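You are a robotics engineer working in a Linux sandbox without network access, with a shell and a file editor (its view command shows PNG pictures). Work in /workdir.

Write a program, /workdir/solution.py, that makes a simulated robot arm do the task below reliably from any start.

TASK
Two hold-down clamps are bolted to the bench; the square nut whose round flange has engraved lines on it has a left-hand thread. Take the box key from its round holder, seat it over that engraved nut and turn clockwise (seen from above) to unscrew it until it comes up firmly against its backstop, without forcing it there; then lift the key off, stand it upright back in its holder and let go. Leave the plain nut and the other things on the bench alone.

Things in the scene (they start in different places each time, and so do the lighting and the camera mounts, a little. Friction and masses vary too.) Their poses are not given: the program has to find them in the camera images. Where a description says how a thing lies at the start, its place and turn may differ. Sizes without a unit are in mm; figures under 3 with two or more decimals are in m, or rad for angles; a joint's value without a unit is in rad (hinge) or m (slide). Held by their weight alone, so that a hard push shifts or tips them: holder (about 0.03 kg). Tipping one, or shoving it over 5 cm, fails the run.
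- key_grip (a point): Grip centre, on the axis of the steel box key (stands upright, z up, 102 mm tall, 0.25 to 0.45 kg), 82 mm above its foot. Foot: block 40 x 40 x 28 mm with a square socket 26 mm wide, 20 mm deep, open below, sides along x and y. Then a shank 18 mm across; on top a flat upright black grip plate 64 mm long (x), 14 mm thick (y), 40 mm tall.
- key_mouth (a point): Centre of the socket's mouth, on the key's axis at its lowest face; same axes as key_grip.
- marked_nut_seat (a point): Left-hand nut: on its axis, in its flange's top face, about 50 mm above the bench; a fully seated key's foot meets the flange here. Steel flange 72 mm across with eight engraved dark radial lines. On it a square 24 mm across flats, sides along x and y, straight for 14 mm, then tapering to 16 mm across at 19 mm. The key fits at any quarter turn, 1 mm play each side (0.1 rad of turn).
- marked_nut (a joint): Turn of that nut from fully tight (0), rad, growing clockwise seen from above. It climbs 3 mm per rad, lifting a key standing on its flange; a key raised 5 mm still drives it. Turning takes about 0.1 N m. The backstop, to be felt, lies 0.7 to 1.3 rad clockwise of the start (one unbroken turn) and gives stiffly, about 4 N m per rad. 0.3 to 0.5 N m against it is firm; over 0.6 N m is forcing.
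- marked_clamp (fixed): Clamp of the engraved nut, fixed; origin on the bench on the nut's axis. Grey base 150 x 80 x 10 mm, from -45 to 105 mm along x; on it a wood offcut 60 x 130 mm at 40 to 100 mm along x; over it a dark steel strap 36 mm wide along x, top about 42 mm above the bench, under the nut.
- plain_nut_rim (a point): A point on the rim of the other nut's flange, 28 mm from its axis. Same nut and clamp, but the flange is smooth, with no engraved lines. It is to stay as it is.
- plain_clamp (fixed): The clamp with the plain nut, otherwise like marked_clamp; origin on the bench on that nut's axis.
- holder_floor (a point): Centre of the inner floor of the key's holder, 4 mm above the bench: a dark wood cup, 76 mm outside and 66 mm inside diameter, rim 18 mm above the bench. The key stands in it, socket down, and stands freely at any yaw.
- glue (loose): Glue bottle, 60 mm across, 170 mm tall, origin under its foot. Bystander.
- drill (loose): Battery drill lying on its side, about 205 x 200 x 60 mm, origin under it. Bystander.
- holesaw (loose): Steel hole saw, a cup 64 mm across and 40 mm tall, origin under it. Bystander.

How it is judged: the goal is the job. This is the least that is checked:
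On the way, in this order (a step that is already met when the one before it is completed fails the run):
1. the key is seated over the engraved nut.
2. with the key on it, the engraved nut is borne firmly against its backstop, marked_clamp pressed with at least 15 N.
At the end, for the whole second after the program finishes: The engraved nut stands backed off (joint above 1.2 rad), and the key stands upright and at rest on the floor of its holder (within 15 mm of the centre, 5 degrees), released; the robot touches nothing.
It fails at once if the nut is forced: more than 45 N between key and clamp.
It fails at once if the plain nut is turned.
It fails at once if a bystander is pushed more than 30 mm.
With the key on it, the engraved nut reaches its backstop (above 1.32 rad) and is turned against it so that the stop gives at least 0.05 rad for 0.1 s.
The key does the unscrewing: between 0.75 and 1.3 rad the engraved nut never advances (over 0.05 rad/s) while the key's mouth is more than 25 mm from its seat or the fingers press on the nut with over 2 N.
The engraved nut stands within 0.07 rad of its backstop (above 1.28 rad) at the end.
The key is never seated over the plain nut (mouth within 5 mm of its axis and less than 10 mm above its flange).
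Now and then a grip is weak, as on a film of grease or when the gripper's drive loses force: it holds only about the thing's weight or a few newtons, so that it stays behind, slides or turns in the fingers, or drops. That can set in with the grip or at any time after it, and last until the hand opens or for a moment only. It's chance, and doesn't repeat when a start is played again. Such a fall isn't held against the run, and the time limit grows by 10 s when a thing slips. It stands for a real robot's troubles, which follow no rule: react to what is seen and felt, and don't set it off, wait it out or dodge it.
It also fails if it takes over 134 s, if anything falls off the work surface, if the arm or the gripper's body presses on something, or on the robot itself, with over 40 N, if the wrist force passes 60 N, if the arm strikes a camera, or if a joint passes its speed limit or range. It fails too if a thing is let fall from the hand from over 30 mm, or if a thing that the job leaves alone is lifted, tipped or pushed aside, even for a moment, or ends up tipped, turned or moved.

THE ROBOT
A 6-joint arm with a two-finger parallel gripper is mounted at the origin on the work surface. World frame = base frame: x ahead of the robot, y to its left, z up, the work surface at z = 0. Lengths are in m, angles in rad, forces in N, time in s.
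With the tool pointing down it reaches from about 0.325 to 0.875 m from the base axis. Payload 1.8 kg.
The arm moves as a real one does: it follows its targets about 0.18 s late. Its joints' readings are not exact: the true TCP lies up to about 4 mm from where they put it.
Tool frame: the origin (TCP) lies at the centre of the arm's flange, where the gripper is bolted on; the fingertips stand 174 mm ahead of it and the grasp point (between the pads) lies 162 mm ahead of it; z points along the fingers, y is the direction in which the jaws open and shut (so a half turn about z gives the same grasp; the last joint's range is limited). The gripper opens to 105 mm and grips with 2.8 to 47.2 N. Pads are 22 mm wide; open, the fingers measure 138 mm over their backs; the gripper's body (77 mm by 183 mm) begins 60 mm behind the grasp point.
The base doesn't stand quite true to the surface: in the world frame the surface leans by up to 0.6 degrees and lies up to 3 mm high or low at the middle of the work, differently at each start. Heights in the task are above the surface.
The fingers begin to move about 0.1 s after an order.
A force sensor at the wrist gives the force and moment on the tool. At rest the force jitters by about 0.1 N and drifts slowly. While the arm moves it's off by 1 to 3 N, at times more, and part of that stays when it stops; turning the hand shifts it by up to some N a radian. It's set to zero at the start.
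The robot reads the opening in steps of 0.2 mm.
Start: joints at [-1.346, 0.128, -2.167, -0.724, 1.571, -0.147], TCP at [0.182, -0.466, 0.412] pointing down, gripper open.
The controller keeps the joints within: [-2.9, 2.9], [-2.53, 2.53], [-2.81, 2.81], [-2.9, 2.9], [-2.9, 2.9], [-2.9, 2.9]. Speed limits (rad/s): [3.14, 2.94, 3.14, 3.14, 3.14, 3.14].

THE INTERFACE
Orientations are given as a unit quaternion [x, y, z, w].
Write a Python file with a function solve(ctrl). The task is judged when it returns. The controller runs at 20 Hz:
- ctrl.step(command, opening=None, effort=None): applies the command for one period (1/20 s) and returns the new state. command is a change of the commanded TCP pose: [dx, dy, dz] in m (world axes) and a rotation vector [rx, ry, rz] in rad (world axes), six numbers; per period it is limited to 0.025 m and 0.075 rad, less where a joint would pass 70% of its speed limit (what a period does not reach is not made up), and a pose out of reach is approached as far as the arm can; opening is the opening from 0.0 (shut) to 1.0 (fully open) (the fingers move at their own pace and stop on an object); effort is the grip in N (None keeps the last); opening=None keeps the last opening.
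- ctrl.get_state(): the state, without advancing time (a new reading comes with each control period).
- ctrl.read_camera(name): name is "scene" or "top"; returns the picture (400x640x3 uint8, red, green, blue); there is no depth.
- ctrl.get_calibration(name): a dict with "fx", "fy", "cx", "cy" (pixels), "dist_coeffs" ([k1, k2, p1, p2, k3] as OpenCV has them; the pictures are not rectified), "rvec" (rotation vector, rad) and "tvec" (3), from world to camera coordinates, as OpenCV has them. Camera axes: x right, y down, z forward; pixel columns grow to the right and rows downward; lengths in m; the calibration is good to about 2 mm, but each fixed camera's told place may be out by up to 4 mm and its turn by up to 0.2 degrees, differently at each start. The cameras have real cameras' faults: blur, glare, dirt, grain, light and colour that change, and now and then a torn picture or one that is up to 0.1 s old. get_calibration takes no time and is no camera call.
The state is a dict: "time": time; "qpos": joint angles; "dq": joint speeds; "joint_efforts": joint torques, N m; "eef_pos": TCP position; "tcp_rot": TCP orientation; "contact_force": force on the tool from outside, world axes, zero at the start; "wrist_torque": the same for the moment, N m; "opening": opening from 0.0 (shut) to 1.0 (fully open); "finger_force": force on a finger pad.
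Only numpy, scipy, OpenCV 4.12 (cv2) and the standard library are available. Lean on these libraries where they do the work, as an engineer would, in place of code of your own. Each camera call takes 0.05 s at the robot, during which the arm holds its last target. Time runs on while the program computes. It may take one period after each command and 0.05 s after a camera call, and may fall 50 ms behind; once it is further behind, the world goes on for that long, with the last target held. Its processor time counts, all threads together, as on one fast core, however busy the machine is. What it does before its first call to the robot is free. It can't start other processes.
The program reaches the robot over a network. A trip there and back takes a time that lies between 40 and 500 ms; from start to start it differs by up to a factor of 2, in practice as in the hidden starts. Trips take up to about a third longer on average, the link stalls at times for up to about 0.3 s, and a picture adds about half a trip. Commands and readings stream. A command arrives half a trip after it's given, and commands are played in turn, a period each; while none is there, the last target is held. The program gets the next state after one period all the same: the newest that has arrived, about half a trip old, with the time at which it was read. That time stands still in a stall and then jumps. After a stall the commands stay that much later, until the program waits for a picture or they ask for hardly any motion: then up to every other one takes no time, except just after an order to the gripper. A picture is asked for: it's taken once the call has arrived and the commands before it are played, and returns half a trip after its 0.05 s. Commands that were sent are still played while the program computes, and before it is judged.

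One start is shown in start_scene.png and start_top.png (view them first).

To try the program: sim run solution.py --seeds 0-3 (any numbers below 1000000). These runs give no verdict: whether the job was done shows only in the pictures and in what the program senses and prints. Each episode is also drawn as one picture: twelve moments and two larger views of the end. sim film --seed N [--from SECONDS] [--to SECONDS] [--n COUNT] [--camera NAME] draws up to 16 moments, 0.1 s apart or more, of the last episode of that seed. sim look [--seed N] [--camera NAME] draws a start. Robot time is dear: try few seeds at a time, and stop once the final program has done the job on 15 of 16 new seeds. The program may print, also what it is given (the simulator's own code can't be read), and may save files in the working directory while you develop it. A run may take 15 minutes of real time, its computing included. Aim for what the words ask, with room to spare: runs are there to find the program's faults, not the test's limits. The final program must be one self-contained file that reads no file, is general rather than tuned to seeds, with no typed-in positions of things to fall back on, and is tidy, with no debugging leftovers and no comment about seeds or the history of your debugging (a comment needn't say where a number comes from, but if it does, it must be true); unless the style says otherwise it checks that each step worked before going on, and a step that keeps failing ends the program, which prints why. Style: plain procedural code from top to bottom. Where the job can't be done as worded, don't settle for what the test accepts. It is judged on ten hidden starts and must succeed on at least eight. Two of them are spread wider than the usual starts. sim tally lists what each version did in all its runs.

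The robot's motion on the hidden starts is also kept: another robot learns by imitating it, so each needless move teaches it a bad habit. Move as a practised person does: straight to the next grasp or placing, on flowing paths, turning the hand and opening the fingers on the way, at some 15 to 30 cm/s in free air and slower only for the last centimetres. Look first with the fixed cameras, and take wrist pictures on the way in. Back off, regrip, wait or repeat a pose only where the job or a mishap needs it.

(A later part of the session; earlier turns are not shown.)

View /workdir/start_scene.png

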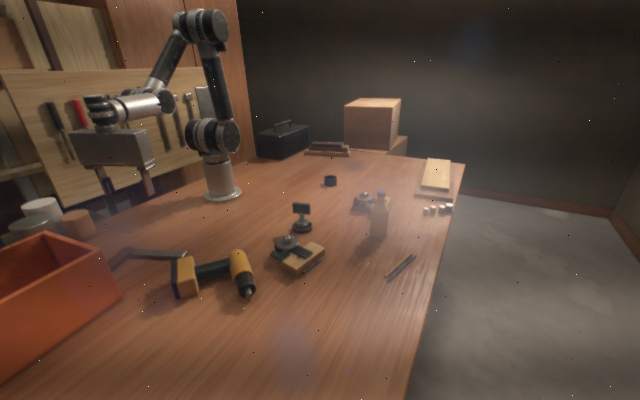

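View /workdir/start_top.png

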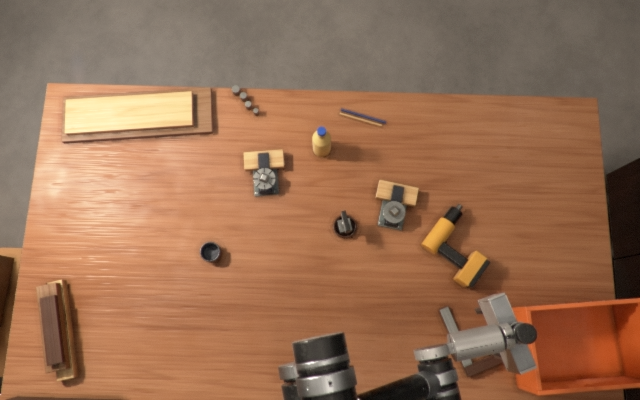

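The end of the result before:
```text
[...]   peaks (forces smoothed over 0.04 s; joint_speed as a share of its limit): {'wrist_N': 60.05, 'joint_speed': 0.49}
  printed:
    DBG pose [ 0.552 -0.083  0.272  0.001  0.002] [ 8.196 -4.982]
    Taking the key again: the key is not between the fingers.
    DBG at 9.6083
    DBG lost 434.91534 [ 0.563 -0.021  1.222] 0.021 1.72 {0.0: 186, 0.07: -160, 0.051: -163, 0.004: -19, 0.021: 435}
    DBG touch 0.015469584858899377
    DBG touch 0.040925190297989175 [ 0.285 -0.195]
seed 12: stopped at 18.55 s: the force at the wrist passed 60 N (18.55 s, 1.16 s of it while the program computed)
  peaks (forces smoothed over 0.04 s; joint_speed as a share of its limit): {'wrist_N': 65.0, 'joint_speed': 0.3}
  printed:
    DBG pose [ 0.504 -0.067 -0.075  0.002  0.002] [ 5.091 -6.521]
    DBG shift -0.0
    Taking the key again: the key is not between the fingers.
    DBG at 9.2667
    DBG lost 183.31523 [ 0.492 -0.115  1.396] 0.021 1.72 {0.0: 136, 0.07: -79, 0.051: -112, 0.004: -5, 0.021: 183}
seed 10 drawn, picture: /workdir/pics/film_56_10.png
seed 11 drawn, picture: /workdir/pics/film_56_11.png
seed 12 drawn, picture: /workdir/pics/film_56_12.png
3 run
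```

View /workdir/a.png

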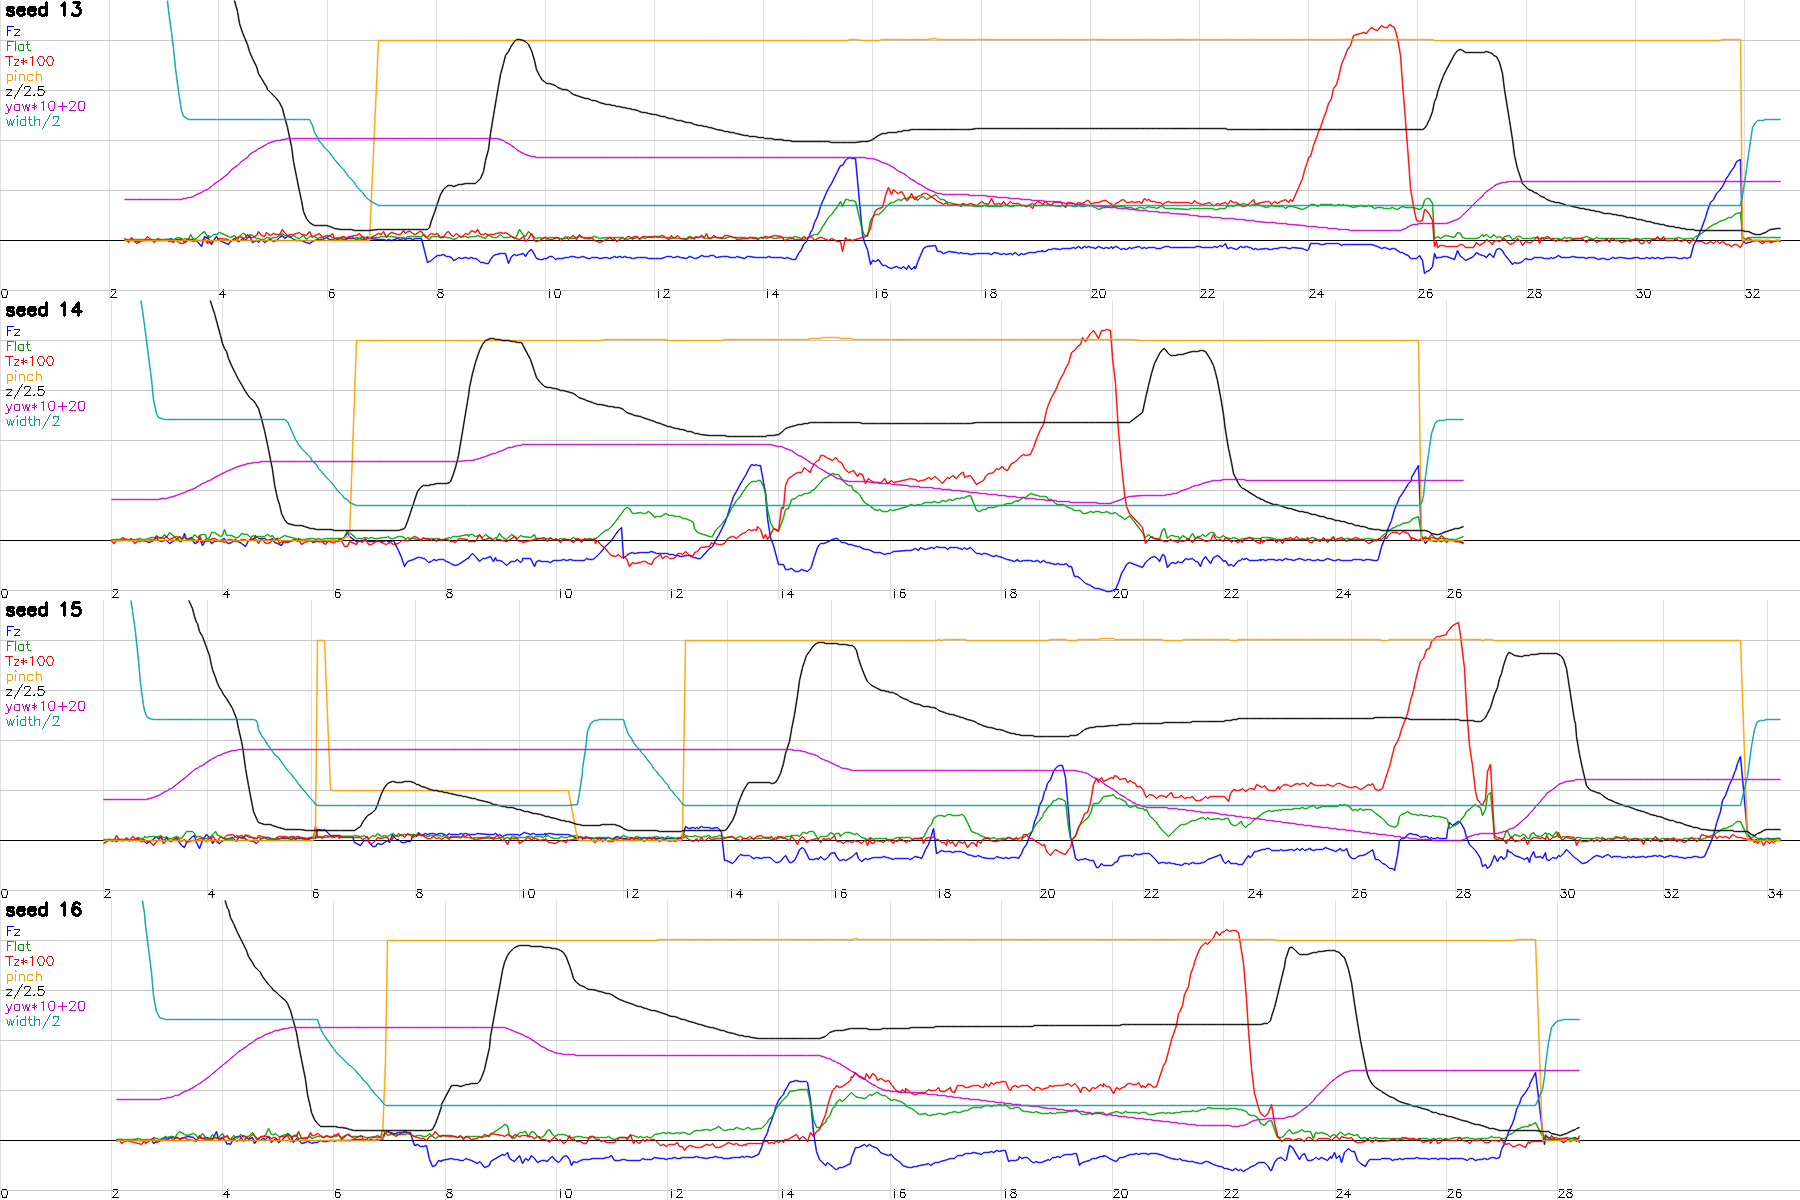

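```bash
cd /workdir; sim film --seed 11 --from 24 --to 40.4 --n 12; sim film --seed 10 --from 24 --to 34.7 --n 12; python3 - <<'E'
import pickle,numpy as np
np.set_printoptions(precision=2,suppress=True,linewidth=200)
for s,t0 in((10,22),(11,22)):
    L=pickle.load(open(f'data/s{s}.pkl','rb'))['log'];p0=L[0]['eef_pos']
    for x in [x for x in L if x['time']>t0][::12]+L[-1:]: print('%.1f'%x['time'],x['qpos'],x['eef_pos'],p0+x['cmd'][:3],x['contact_force'].round(1),'%.0f %.0f'%(x['opening']*105,x['finger_force']))
E
python3 tp.py lost 10 11 12 >/dev/null; ls -t pics | head -3
```

View /workdir/pics/film_56_11.png

View /workdir/pics/film_56_10.png

View /workdir/a.png

```text
picture: /workdir/pics/part_0_11.png
picture: /workdir/pics/part_1_10.png
22.0 [ 0.06  0.82 -1.61 -0.43  1.44 -0.27] [0.66 0.11 0.18] [0.66 0.11 0.18] [ 0.3 -0.8 -0.2] 48 0
22.6 [ 0.06  0.82 -1.61 -0.43  1.44 -0.27] [0.66 0.11 0.18] [0.66 0.11 0.18] [ 0.2 -0.7  0.3] 48 0
23.3 [ 0.06  0.83 -1.61 -0.43  1.44 -0.27] [0.66 0.11 0.18] [0.66 0.11 0.17] [ 0.2 -0.8 -0. ] 48 0
23.8 [ 0.06  0.83 -1.61 -0.44  1.44 -0.27] [0.66 0.11 0.17] [0.66 0.11 0.17] [ 0.2 -0.7 -0.2] 48 0
24.4 [ 0.06  0.83 -1.61 -0.44  1.44 -0.27] [0.66 0.11 0.17] [0.66 0.11 0.17] [ 0.1 -0.7  0.1] 48 0
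25.0 [ 0.06  0.84 -1.61 -0.45  1.44 -0.27] [0.66 0.11 0.17] [0.66 0.11 0.17] [-0.  -0.6  0.1] 48 0
25.7 [ 0.06  0.84 -1.61 -0.45  1.44 -0.27] [0.66 0.11 0.17] [0.66 0.11 0.16] [ 0.1 -0.5  0. ] 48 0
26.2 [ 0.06  0.85 -1.61 -0.46  1.44 -0.27] [0.66 0.11 0.17] [0.66 0.11 0.16] [-0.6 -0.5  5.4] 48 3
26.9 [ 0.06  0.85 -1.61 -0.46  1.44 -0.27] [0.66 0.11 0.16] [0.66 0.11 0.17] [-14.4  -1.1  30.3] 48 15
27.4 [ 0.06  0.85 -1.61 -0.46  1.44 -0.27] [0.66 0.11 0.17] [0.66 0.11 0.17] [-1.2  3.2 13.1] 38 7
27.9 [ 0.06  0.85 -1.61 -0.46  1.44 -0.27] [0.66 0.11 0.17] [0.66 0.11 0.17] [-0.4  1.9 12.8] 24 6
28.6 [ 0.06  0.85 -1.61 -0.46  1.44 -0.27] [0.66 0.11 0.17] [0.66 0.11 0.22] [ 0.5 -0.9 11.5] 17 11
29.2 [ 0.06  0.83 -1.61 -0.43  1.44 -0.27] [0.66 0.11 0.17] [0.63 0.11 0.3 ] [-0.1 -0.5 -4.6] 17 11
29.9 [ 0.06  0.6  -1.59 -0.2   1.47 -0.21] [0.65 0.11 0.3 ] [0.5  0.12 0.32] [ 1.3 -0.5 -1.3] 17 11
30.4 [ 0.06  0.42 -1.91 -0.42  1.61  0.14] [0.57 0.11 0.31] [0.35 0.17 0.33] [-0.2 -0.1 -4.1] 17 11
31.0 [ 0.13  0.19 -2.4  -0.9   1.69  0.82] [0.43 0.13 0.32] [0.27 0.28 0.3 ] [ 0.  -0.  -3.1] 15 40
31.6 [ 0.45  0.09 -2.66 -1.14  1.38  1.69] [0.3  0.21 0.32] [0.25 0.34 0.21] [ 1.1 -0.3 -2.1] 15 40
32.3 [ 0.79  0.21 -2.32 -0.29  0.82  2.43] [0.25 0.32 0.25] [0.25 0.35 0.11] [-0.2 -0.4 -3.5] 15 40
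32.9 [ 0.85  0.5  -2.11  0.04  0.69  2.75] [0.25 0.34 0.15] [0.25 0.35 0.11] [ 0.6 -0.5 -4.2] 15 40
33.5 [ 0.85  0.61 -2.12 -0.08  0.68  2.75] [0.25 0.35 0.11] [0.25 0.35 0.11] [-5.8 -2.5 24. ] 15 40
34.1 [ 0.85  0.61 -2.12 -0.08  0.68  2.75] [0.25 0.35 0.11] [0.25 0.35 0.11] [-6.  -2.7 24.7] 15 40
34.4 [ 0.85  0.61 -2.12 -0.08  0.68  2.75] [0.25 0.35 0.11] [0.25 0.35 0.11] [-8.3 -3.6 39.6] 16 40
22.1 [-0.2   0.84 -1.57 -0.39  1.63  0.13] [ 0.67 -0.06  0.18] [ 0.68 -0.06  0.17] [-0.1 -0.1  0.3] 48 0
22.5 [-0.2   0.84 -1.57 -0.4   1.63  0.12] [ 0.68 -0.06  0.17] [ 0.68 -0.06  0.17] [ 0.2 -0.2  0.2] 48 0
23.3 [-0.2   0.85 -1.57 -0.4   1.63  0.12] [ 0.68 -0.06  0.17] [ 0.68 -0.06  0.17] [ 0.  -0.5  0.4] 48 0
23.8 [-0.2   0.85 -1.57 -0.41  1.63  0.12] [ 0.68 -0.06  0.17] [ 0.68 -0.06  0.17] [-0.3 -0.   0.3] 48 0
24.5 [-0.2   0.86 -1.57 -0.41  1.63  0.12] [ 0.67 -0.06  0.17] [ 0.68 -0.06  0.16] [-0.  -0.1  0.4] 48 0
25.0 [-0.21  0.86 -1.57 -0.42  1.63  0.13] [ 0.67 -0.06  0.16] [ 0.68 -0.06  0.16] [-0.  -0.5 -0.1] 48 0
25.7 [-0.21  0.86 -1.57 -0.42  1.63  0.13] [ 0.68 -0.06  0.16] [ 0.68 -0.06  0.16] [-0.  -0.5  0.3] 48 0
26.2 [-0.21  0.87 -1.57 -0.42  1.63  0.13] [ 0.68 -0.06  0.16] [ 0.68 -0.06  0.16] [-8.6  1.1 17.4] 48 8
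26.8 [-0.21  0.87 -1.57 -0.42  1.63  0.13] [ 0.68 -0.06  0.16] [ 0.68 -0.06  0.16] [-17.9   2.3  35.1] 48 17
27.4 [-0.21  0.87 -1.57 -0.43  1.63  0.13] [ 0.68 -0.06  0.16] [ 0.68 -0.06  0.16] [-1.2 -4.2 12.9] 30 6
28.1 [-0.21  0.87 -1.57 -0.43  1.63  0.13] [ 0.68 -0.06  0.16] [ 0.68 -0.06  0.17] [-0.7 -2.8 12.6] 17 41
28.6 [-0.21  0.87 -1.57 -0.43  1.63  0.13] [ 0.68 -0.06  0.16] [ 0.67 -0.07  0.28] [-0.6 -2.8 12.7] 17 41
29.2 [-0.21  0.72 -1.55 -0.24  1.63  0.13] [ 0.67 -0.06  0.24] [ 0.61 -0.1   0.3 ] [ 0.9 -0.4 -3. ] 17 40
29.8 [-0.25  0.56 -1.65 -0.24  1.68  0.26] [ 0.64 -0.09  0.3 ] [ 0.47 -0.15  0.32] [ 1.1  0.6 -2.9] 17 40
30.4 [-0.39  0.37 -2.04 -0.59  1.75  0.63] [ 0.53 -0.13  0.31] [ 0.35 -0.18  0.33] [-0.5 -1.  -3. ] 17 40
31.0 [-0.61  0.16 -2.52 -1.07  1.7   1.26] [ 0.38 -0.17  0.33] [ 0.33 -0.16  0.32] [-0.5 -0.9 -2.4] 17 40
31.6 [-0.7   0.07 -2.67 -1.14  1.46  1.73] [ 0.32 -0.18  0.33] [ 0.4  -0.12  0.24] [-0.5 -0.4 -2.1] 17 40
32.3 [-0.45  0.16 -2.41 -0.48  0.9   2.3 ] [ 0.38 -0.13  0.27] [ 0.41 -0.11  0.14] [ 0.1  0.  -2.8] 17 40
32.9 [-0.37  0.43 -2.11  0.08  0.7   2.73] [ 0.41 -0.11  0.18] [ 0.41 -0.11  0.11] [ 0.   1.1 -2.8] 17 40
33.4 [-0.36  0.61 -2.12 -0.07  0.69  2.76] [ 0.41 -0.11  0.11] [ 0.41 -0.11  0.11] [ 0.2  0.8 -3.1] 17 40
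34.0 [-0.35  0.62 -2.12 -0.08  0.69  2.76] [ 0.41 -0.11  0.11] [ 0.41 -0.11  0.11] [ 0.3  0.7 -2.8] 17 40
34.6 [-0.35  0.62 -2.12 -0.09  0.69  2.76] [ 0.41 -0.11  0.11] [ 0.41 -0.11  0.1 ] [ 0.3  0.8 -3. ] 17 40
35.3 [-0.35  0.63 -2.12 -0.09  0.69  2.76] [ 0.41 -0.11  0.11] [ 0.41 -0.11  0.1 ] [ 0.2  0.8 -3. ] 17 40
35.8 [-0.35  0.63 -2.12 -0.1   0.69  2.76] [ 0.41 -0.11  0.1 ] [ 0.41 -0.11  0.1 ] [ 0.4  0.7 -2.8] 17 40
36.4 [-0.35  0.64 -2.12 -0.1   0.69  2.76] [ 0.41 -0.11  0.1 ] [ 0.41 -0.11  0.1 ] [ 0.3  0.6 -3.2] 17 40
37.0 [-0.35  0.65 -2.12 -0.11  0.69  2.76] [ 0.41 -0.11  0.1 ] [ 0.41 -0.11  0.09] [ 0.3  0.7 -3.4] 17 40
37.5 [-0.35  0.65 -2.12 -0.12  0.69  2.76] [ 0.41 -0.11  0.1 ] [ 0.41 -0.11  0.09] [ 0.4  0.8 -3.1] 17 40
38.2 [-0.35  0.66 -2.12 -0.13  0.69  2.76] [ 0.41 -0.11  0.09] [ 0.41 -0.11  0.09] [ 0.  1. -3.] 17 40
38.8 [-0.35  0.67 -2.12 -0.13  0.69  2.76] [ 0.41 -0.11  0.09] [ 0.41 -0.11  0.09] [ 0.3  0.6 -3. ] 17 40
39.4 [-0.35  0.68 -2.12 -0.14  0.69  2.76] [ 0.41 -0.11  0.09] [ 0.41 -0.11  0.08] [ 0.2  0.9 -2.9] 17 40
40.1 [-0.35  0.68 -2.12 -0.14  0.68  2.76] [ 0.41 -0.11  0.09] [ 0.41 -0.11  0.09] [-3.6  7.4 37.6] 17 40
40.2 [-0.35  0.68 -2.12 -0.14  0.68  2.76] [ 0.41 -0.11  0.09] [ 0.41 -0.11  0.09] [-3.8  6.9 34.7] 17 40
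part_1_10.png
part_0_11.png
film_56_12.png
```

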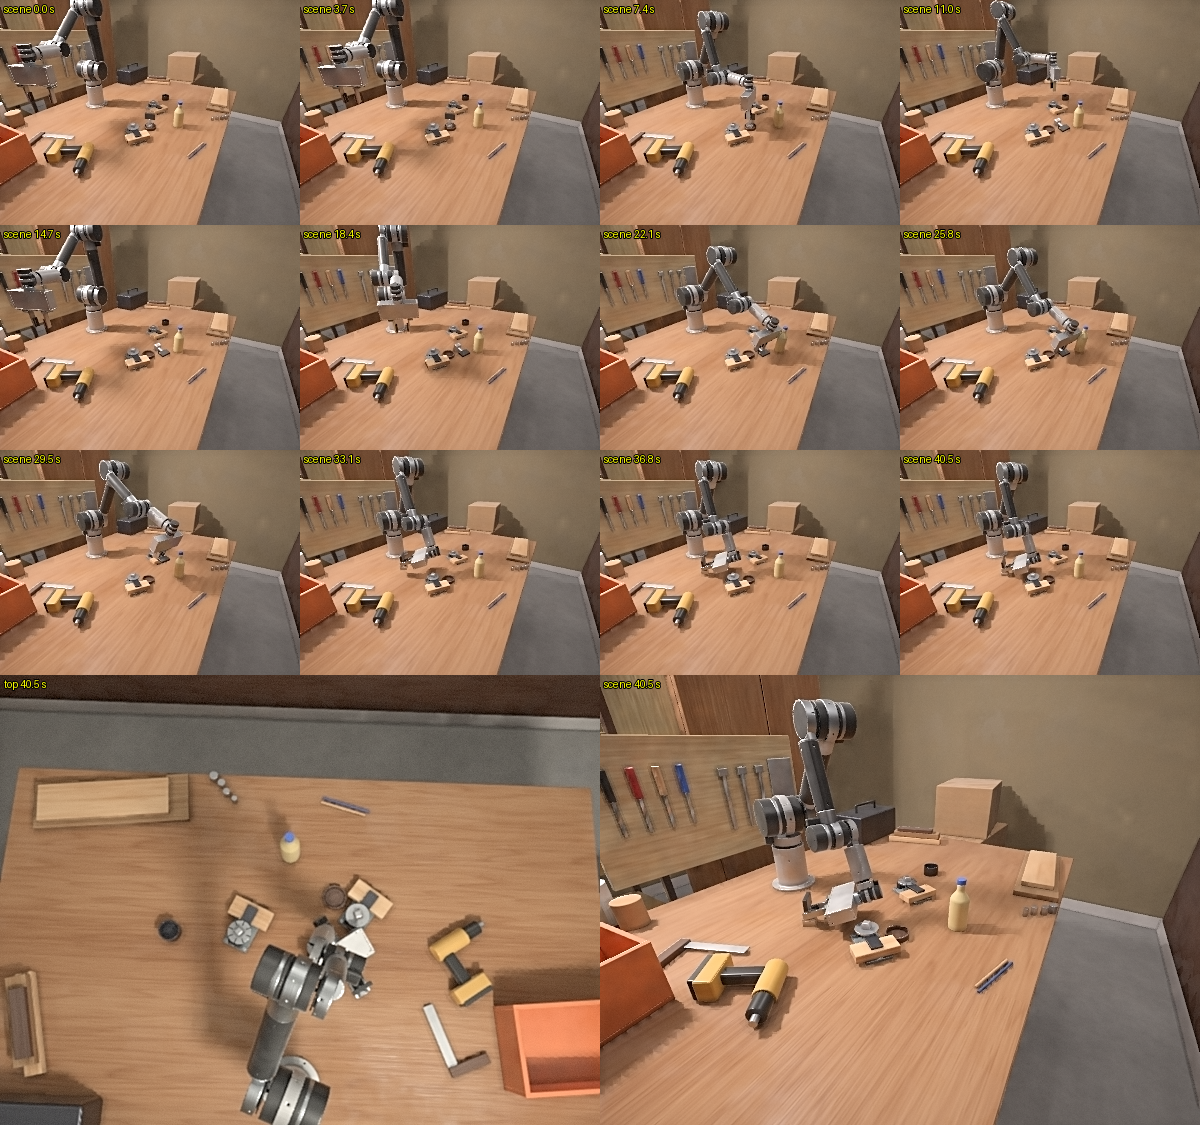

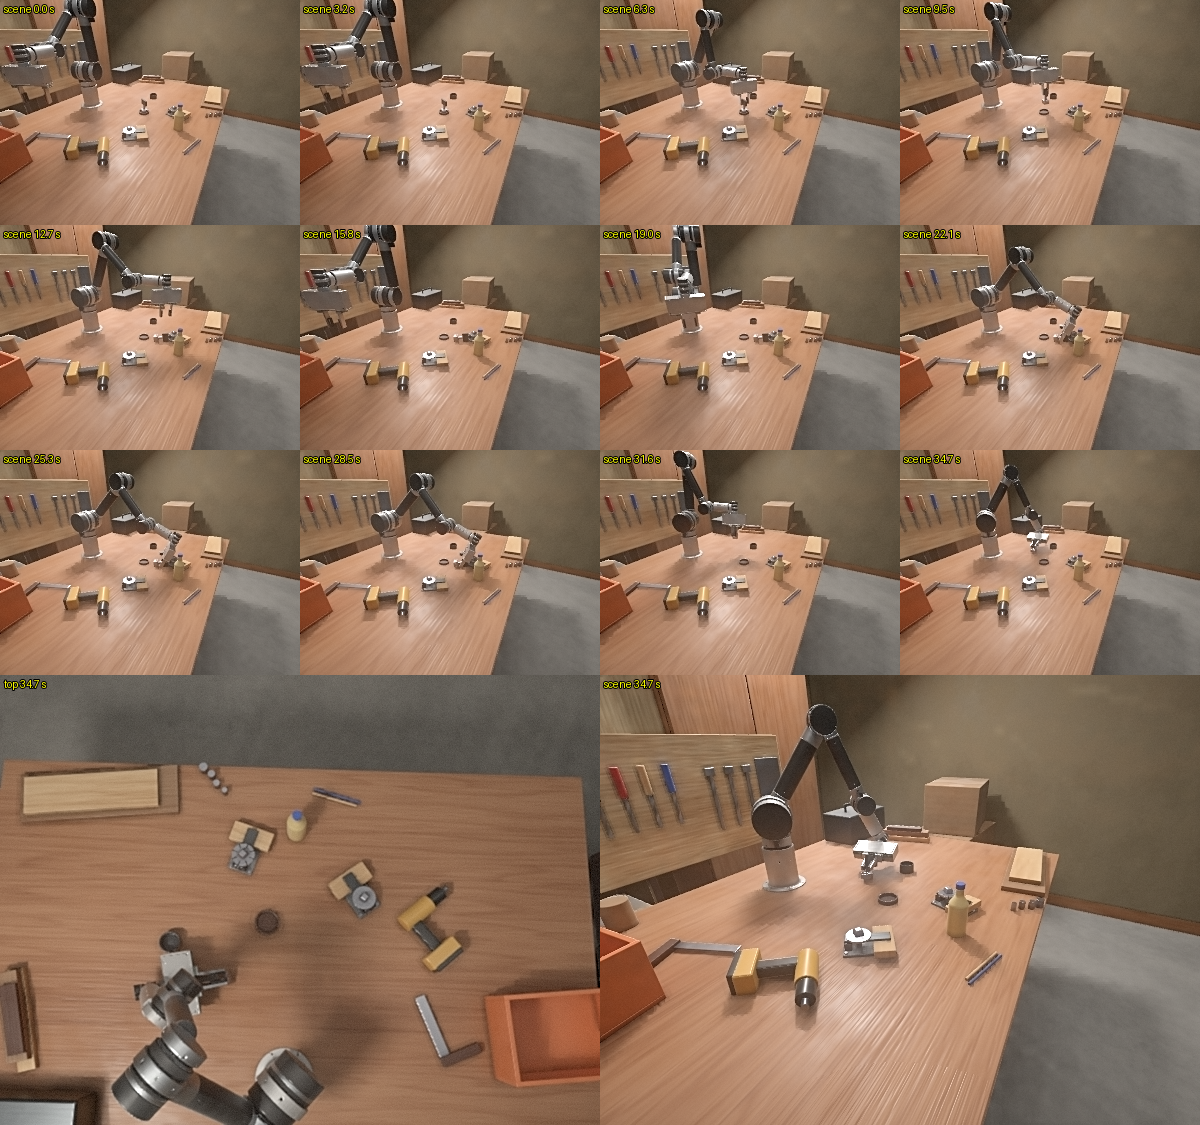

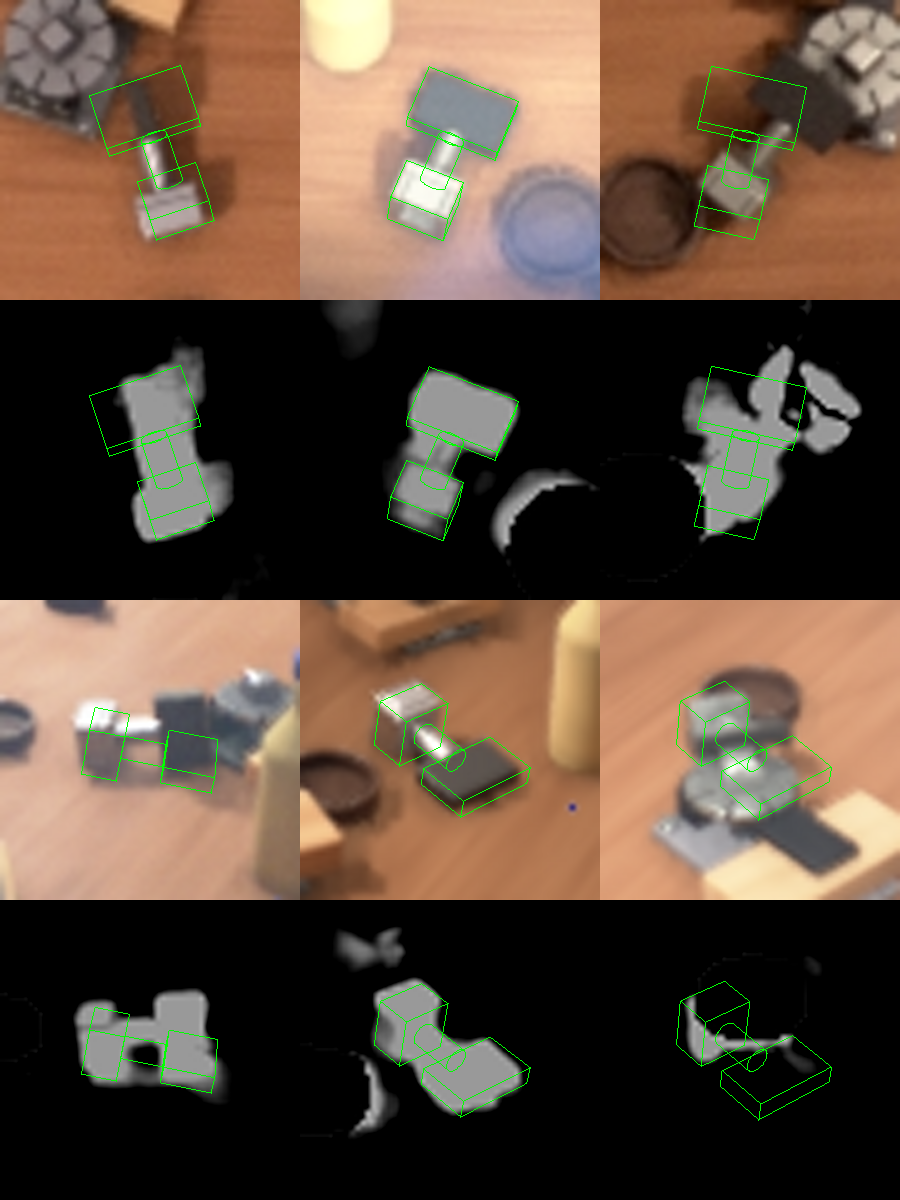

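```bash
cd /workdir; for s in 10 11 12; do cp data/s$s.pkl data/se$s.pkl; done
cat > ed.py <<'E'
s=open('full.py').read()
def rep(a,b):
    global s
    assert s.count(a)==1,a
    s=s.replace(a,b)
def between(a,b,t):
    global s
    s=s[:s.index(a)]+t+s[s.index(b):]
def save(): open('full.py','w').write(s)
E
python3 - <<'E'
from ed import *
rep('''LYING_TILT = 1.72           # of the axis of a key that has fallen over
''','''# (foot height, tilt, roll) of a fallen key: plate flat, propped up, leaning, and on the plate's edge.
FALLEN = [(22 * MM, 1.72, 0.0), (20 * MM, 1.45, 0.0), (17 * MM, 1.05, 0.0), (20 * MM, 1.38, np.pi / 2)]
''')
rep('''def placed(faces, pose, z=0.0, tilt=0.0):
    matrix = Rotation.from_euler("ZX", [pose[2], tilt]).as_matrix()''','''def placed(faces, pose, z=0.0, tilt=0.0, roll=0.0):
    matrix = Rotation.from_euler("ZXZ", [pose[2], tilt, roll]).as_matrix()''')
rep('views=views, lost','clamps=clamps[:2], views=views, lost')
between('def find_lost_key','def clear_place','''def most_changed_place(cams, middle):
    spots = middle + np.mgrid[-0.25:0.25:0.005, -0.35:0.35:0.005].reshape(2, -1).T
    spots = np.c_[spots, np.full(len(spots), 20 * MM)][norm(spots, axis=1) > 0.3]
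    changed = [sample(cv2.blur(np.maximum(cam["change"], 0), (21, 21)), project(cam, spots)) for cam in cams]
    return spots[np.prod(changed, axis=0).argmax(), :2]


def find_lost_key(top, side, job):
    """Pose of the key after a fall, and how it rests: (foot height, tilt, roll)."""
    cams = [mark_change(cam, job.holder) for cam in (top, side)]
    spot = most_changed_place(cams, (job.holder + job.nut[:2]) / 2)
    cases = [(spot, 45 * MM, rest) for rest in [(0.0, 0, 0), *FALLEN]] + [
        (job.holder, 20 * MM, (FLOOR_Z, 0, 0)), (job.nut[:2], 2 * MM, (FLANGE_Z, 0, 0)),
        (job.nut[:2], 12 * MM, (NUT_TOP_Z, 0, 0))]
    trials = []
    for place, reach, rest in cases:
        turns = [best_outline(cams, np.r_[place - 55 * MM * np.sin(rest[1]) * heading(yaw - np.pi / 2), yaw],
                              rest, reach) for yaw in np.arange(36) * np.pi / 18]
        trials += [(*best(turns[i:i + 6]), rest) for i in range(0, 36 if rest[1] else 18, 6)]
    trials.sort(key=lambda item: -item[0])
    score, pose, rest = trials[0]
    if score < 20:
        raise Failure("the key cannot be found again")

    # The best outlines are fitted in front of their neighbours, and the one that explains most is taken.
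    windows = [window(cam, placed(KEY, pose, *rest), 8) for cam in cams]
    around = [face for clamp in job.clamps if norm(clamp[:2] - pose[:2]) < 0.17
              for face in clamp_model(fit(top, clamp_model, clamp))]
    around += holder_model(job.holder) if norm(job.holder - pose[:2]) < 0.15 else []
    fits = []
    for _, pose, rest in [trial for trial in trials[:10] if trial[0] > 0.6 * score]:
        pose = fit(top, lambda trial: around + placed(KEY, trial, *rest), pose, windows[0])
        costs = [cost(cam, around + placed(KEY, pose, *rest), corners, 1)[0] for cam, corners in zip(cams, windows)]
        fits.append((-sum(costs), pose, rest))
    print("DBG lost", score, best(fits))
    return best(fits)[1:]


''')
between('def outline_scores','def most_changed_place','''def best_outline(cams, pose, rest, reach):
    """(score, pose) of the place within reach at which the key's outline is best filled with change."""
    offsets = np.mgrid[-30:31, -30:31].reshape(2, -1).T * reach / 30
    faces, scores = placed(KEY, pose, *rest), 0.0
    for cam in cams:
        low, high = window(cam, faces, 1)
        start, end = window(cam, faces, 25)
        filled = cv2.matchTemplate(crop(cam["change"], start, end), outline(cam, faces, (low, high)), cv2.TM_CCORR)
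        shifts = project(cam, np.c_[pose[:2] + offsets, np.zeros(len(offsets))]) - project(cam, np.r_[pose[:2], 0])
        scores += sample(filled, low - start + shifts)
    return scores.max(), pose + np.r_[offsets[scores.argmax()], 0]


''')
rep('''corners) > 0.01] = 0
''','''corners) > 0.01] = 0
    return cam
''')
rep('def fit(cam, model, pose):','def fit(cam, model, pose, corners=None):')
rep('    corners = window(cam, model(pose), 3)','    corners = corners or window(cam, model(pose), 3)')
between('def touch_down','# ---------------------------------------------------------------- the job','''def feel_down(arm, z):
    """Lower the tilted hand slowly until it reaches a height or meets something. Return its height then."""
    hold(arm, 1.0)
    free = wrench(arm.log[-4:])
    while arm.pose[2] > z and wrench(arm.log[-2:])[2] - free[2] < 2.5:
        speed = np.interp(arm.pose[2] - z, [18 * MM, 24 * MM], [2 * MM, 5 * MM])
        step(arm, raised(arm.pose, -speed * PERIOD))
    if arm.pose[2] > z:
        move(arm, np.r_[arm.pose[:2], arm.log[-1].pose[2] + MM, arm.pose[3:]])
    return arm.pose[2]


''')
between('''    side = look_again(arm.ctrl, job, "scene")
    mark''','def let_go','''    side = mark_change(look_again(arm.ctrl, job, "scene"), job.holder)
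    seen = best_outline([side], np.r_[job.holder, yaw], (FLOOR_Z, 0, 0), 6 * MM)[0]
    print("DBG seen", seen)
    return on_floor and seen > 0


def stand_up(arm, job, top, foot_z, tilt):
    """Take the fallen key by its shank, swing it upright and stand it on a clear part of the bench."""
    to_plate = job.key[2] - np.pi / 2
    shank = job.key[:2] + job.bias + KEY_SHANK * np.sin(tilt) * heading(to_plate)
    shank_z = max(foot_z + KEY_SHANK * np.cos(tilt), 17 * MM)
    yaw, way, last_turn = nearest(to_plate + np.pi, azimuth(shank), 2 * np.pi), -1, 0.0
    if abs(yaw - azimuth(shank)) > 2.5:       # beyond the wrist's range: take it the other way round
        yaw, way, last_turn = nearest(to_plate, azimuth(shank), 2 * np.pi), 1, -1.95
    over = np.r_[shank, 90 * MM, yaw, way * (tilt - SHANK_SLANT)]
    move(arm, raised(over, 100 * MM), over)
    if feel_down(arm, shank_z) > shank_z + 7 * MM:
        raise Slip("something is in the way of the fingers")
    close_fingers(arm, 20 * MM)
    hold(arm, 0.4)
    if arm.weak:
        raise Slip("the grip on the shank is weak")

    place = clear_place(top, last_turn + np.pi * (way > 0))
    upright = np.r_[place, KEY_SHANK + 13 * MM, azimuth(place) + last_turn, -way * SHANK_SLANT]
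    midway = np.r_[0.42 * heading(azimuth(place)), 0.19, upright[3], 0]
    move(arm, raised(over, 70 * MM), midway, raised(upright, 90 * MM), upright)
    feel_down(arm, KEY_SHANK - 7 * MM)
    print("DBG stood", arm.pose, arm.log[-1].time)
    arm.width = 85 * MM
    hold(arm, 0.5)
    back = np.r_[arm.pose[:3] - tcp(arm.pose)[1].apply([0, 0, 25 * MM]), upright[3:]]
    move(arm, back, raised(back, 120 * MM), midway)


def find_again(arm, job, home):
    """Clear the cameras' view and find the key, standing it up if it lies. Tell whether it is in its holder."""
    for _ in range(3):
        arm.width = OPEN_WIDTH
        move(arm, np.r_[arm.pose[:2], max(arm.pose[2], 0.2), arm.pose[3:]], home)
        top, side = look_again(arm.ctrl, job, "top"), look_again(arm.ctrl, job, "scene")
        job.holder = fit(top, holder_model, best(match(top, holder_model, job.holder, 18))[1])
        job.key, (job.key_z, tilt, _) = find_lost_key(top, side, job)
        if tilt == 0:
            break
        stand_up(arm, job, top, job.key_z, tilt)
    else:
        raise Failure("the fallen key could not be stood up")
    job.lost, job.seated = False, job.key_z == FLANGE_Z
    job.key[2] = nearest(job.key[2], azimuth(job.key) + 0.5, np.pi)     # the wrist needs room to turn
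    found = find_key_in_holder(top, side, [job.key]) if norm(job.key[:2] - job.holder) < 30 * MM else None
    if found is not None:
        job.key, job.holder, job.key_z = found[0], found[1], FLOOR_Z
    print("DBG again", arm.log[-1].time, job.key, job.holder)
    return found is not None


''')
rep('GRIP_FORCE = 40.0\n','GRIP_FORCE = 40.0\nSHANK_SLANT = 1.27          # of the fingers to the shank, so that they fit between foot and plate\n')
save()
t=open('tp.py').read()
t=t[:t.index("            top,side=look_again")]+'''            top,side=look_again(c,job,'top'),look_again(c,job,'scene');job.holder=fit(top, holder_model, best(match(top, holder_model, job.holder, 18))[1]);t=time.process_time();p,rest=find_lost_key(top,side,job);f=placed(KEY,p,*rest);print(time.process_time()-t)
        R.append(np.vstack([over(top,f,z=4),over(side,f,z=4)]))
if R: cv2.imwrite('a.png',np.hstack(R)[...,::-1])
'''
open('tp.py','w').write(t)
E
export OPENBLAS_NUM_THREADS=1; python3 tp.py lost d7 d8 d10 d11 d12 e10 e11 e12
```

View /workdir/a.png

```text
d7 engr 0.41 key 2.80 key -0.64 key 0.52 pose [ 0.424 -0.141  0.82  -0.002 -0.001] [-3.284  4.126]  0.83
DBG lost 130.91978 (np.float32(-10.602518), array([ 0.424, -0.141,  0.833]), (0.004, 0, 0))
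0.6670259030000001
DBG lost 261.76044 (np.float32(-13.3785305), array([ 0.498, -0.2  ,  4.135]), (0.02, 1.45, 0.0))
1.149708868
d8 engr 0.01 engr 0.43 key 2.57 key -0.50 key 0.24 pose [ 0.446  0.027  2.741  0.002 -0.001] [ 7.659 -5.809]  1.00
DBG lost 74.97869 (np.float32(-11.255842), array([ 0.446,  0.027, -0.398]), (0.004, 0, 0))
0.7086471320000003
DBG lost 367.7799 (np.float32(-12.630249), array([0.459, 0.129, 3.314]), (0.022, 1.72, 0.0))
1.082858743
d10 engr 0.40 key 2.00 key -0.67 key 0.28 pose [ 0.461  0.07   2.554 -0.    -0.003] [-0.28  6.6 ]  0.86
DBG lost 60.386086 (np.float32(-11.875278), array([0.461, 0.07 , 2.57 ]), (0.004, 0, 0))
0.6589076070000006
DBG lost 403.49817 (np.float32(-12.333418), array([0.539, 0.078, 1.789]), (0.022, 1.72, 0.0))
1.8559579380000004
d11 engr 0.36 key -0.77 key 0.35 key 1.59 pose [ 0.552 -0.083  0.272  0.001  0.002] [ 8.196 -4.982]  0.95
DBG lost 141.69653 (np.float32(-12.126814), array([ 0.551, -0.084,  0.272]), (0.004, 0, 0))
1.0637799240000003
DBG lost 431.1051 (np.float32(-13.086241), array([ 0.558, -0.017,  1.054]), (0.022, 1.72, 0.0))
1.1417138270000002
d12 engr 0.43 key 2.68 key -0.68 key 0.52 pose [ 0.504 -0.067 -0.075  0.002  0.002] [ 5.091 -6.521]  0.86
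DBG lost 117.40835 (np.float32(-11.059479), array([ 0.504, -0.067,  3.065]), (0.004, 0, 0))
0.9903470399999996
DBG lost 513.17206 (np.float32(-12.917767), array([ 0.435, -0.14 ,  0.304]), (0.022, 1.72, 0.0))
1.0990572829999987
e10 engr 0.40 key 2.00 key -0.67 key 0.28 pose [ 0.461  0.07   2.554 -0.    -0.003] [-0.28  6.6 ]  0.79
DBG lost 60.386086 (np.float32(-11.875278), array([0.461, 0.07 , 2.57 ]), (0.004, 0, 0))
0.6346010989999975
DBG lost 364.5175 (np.float32(-13.290806), array([0.549, 0.069, 1.608]), (0.02, 1.38, 1.5707963267948966))
1.6532642440000025
e11 engr 0.36 key -0.77 key 0.35 key 1.59 pose [ 0.552 -0.083  0.272  0.001  0.002] [ 8.196 -4.982]  0.92
DBG lost 141.69653 (np.float32(-12.126814), array([ 0.551, -0.084,  0.272]), (0.004, 0, 0))
1.0405374809999977
DBG lost 435.12268 (np.float32(-13.698653), array([ 0.563, -0.022,  1.227]), (0.022, 1.72, 0.0))
1.156487907999999
e12 engr 0.43 key 2.68 key -0.68 key 0.52 pose [ 0.504 -0.067 -0.075  0.002  0.002] [ 5.091 -6.521]  0.94
DBG lost 117.40835 (np.float32(-11.059479), array([ 0.504, -0.067,  3.065]), (0.004, 0, 0))
0.9817255370000026
DBG lost 258.88824 (np.float32(-12.875531), array([ 0.512, -0.12 ,  0.843]), (0.017, 1.05, 0.0))
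2.345898771999998
```

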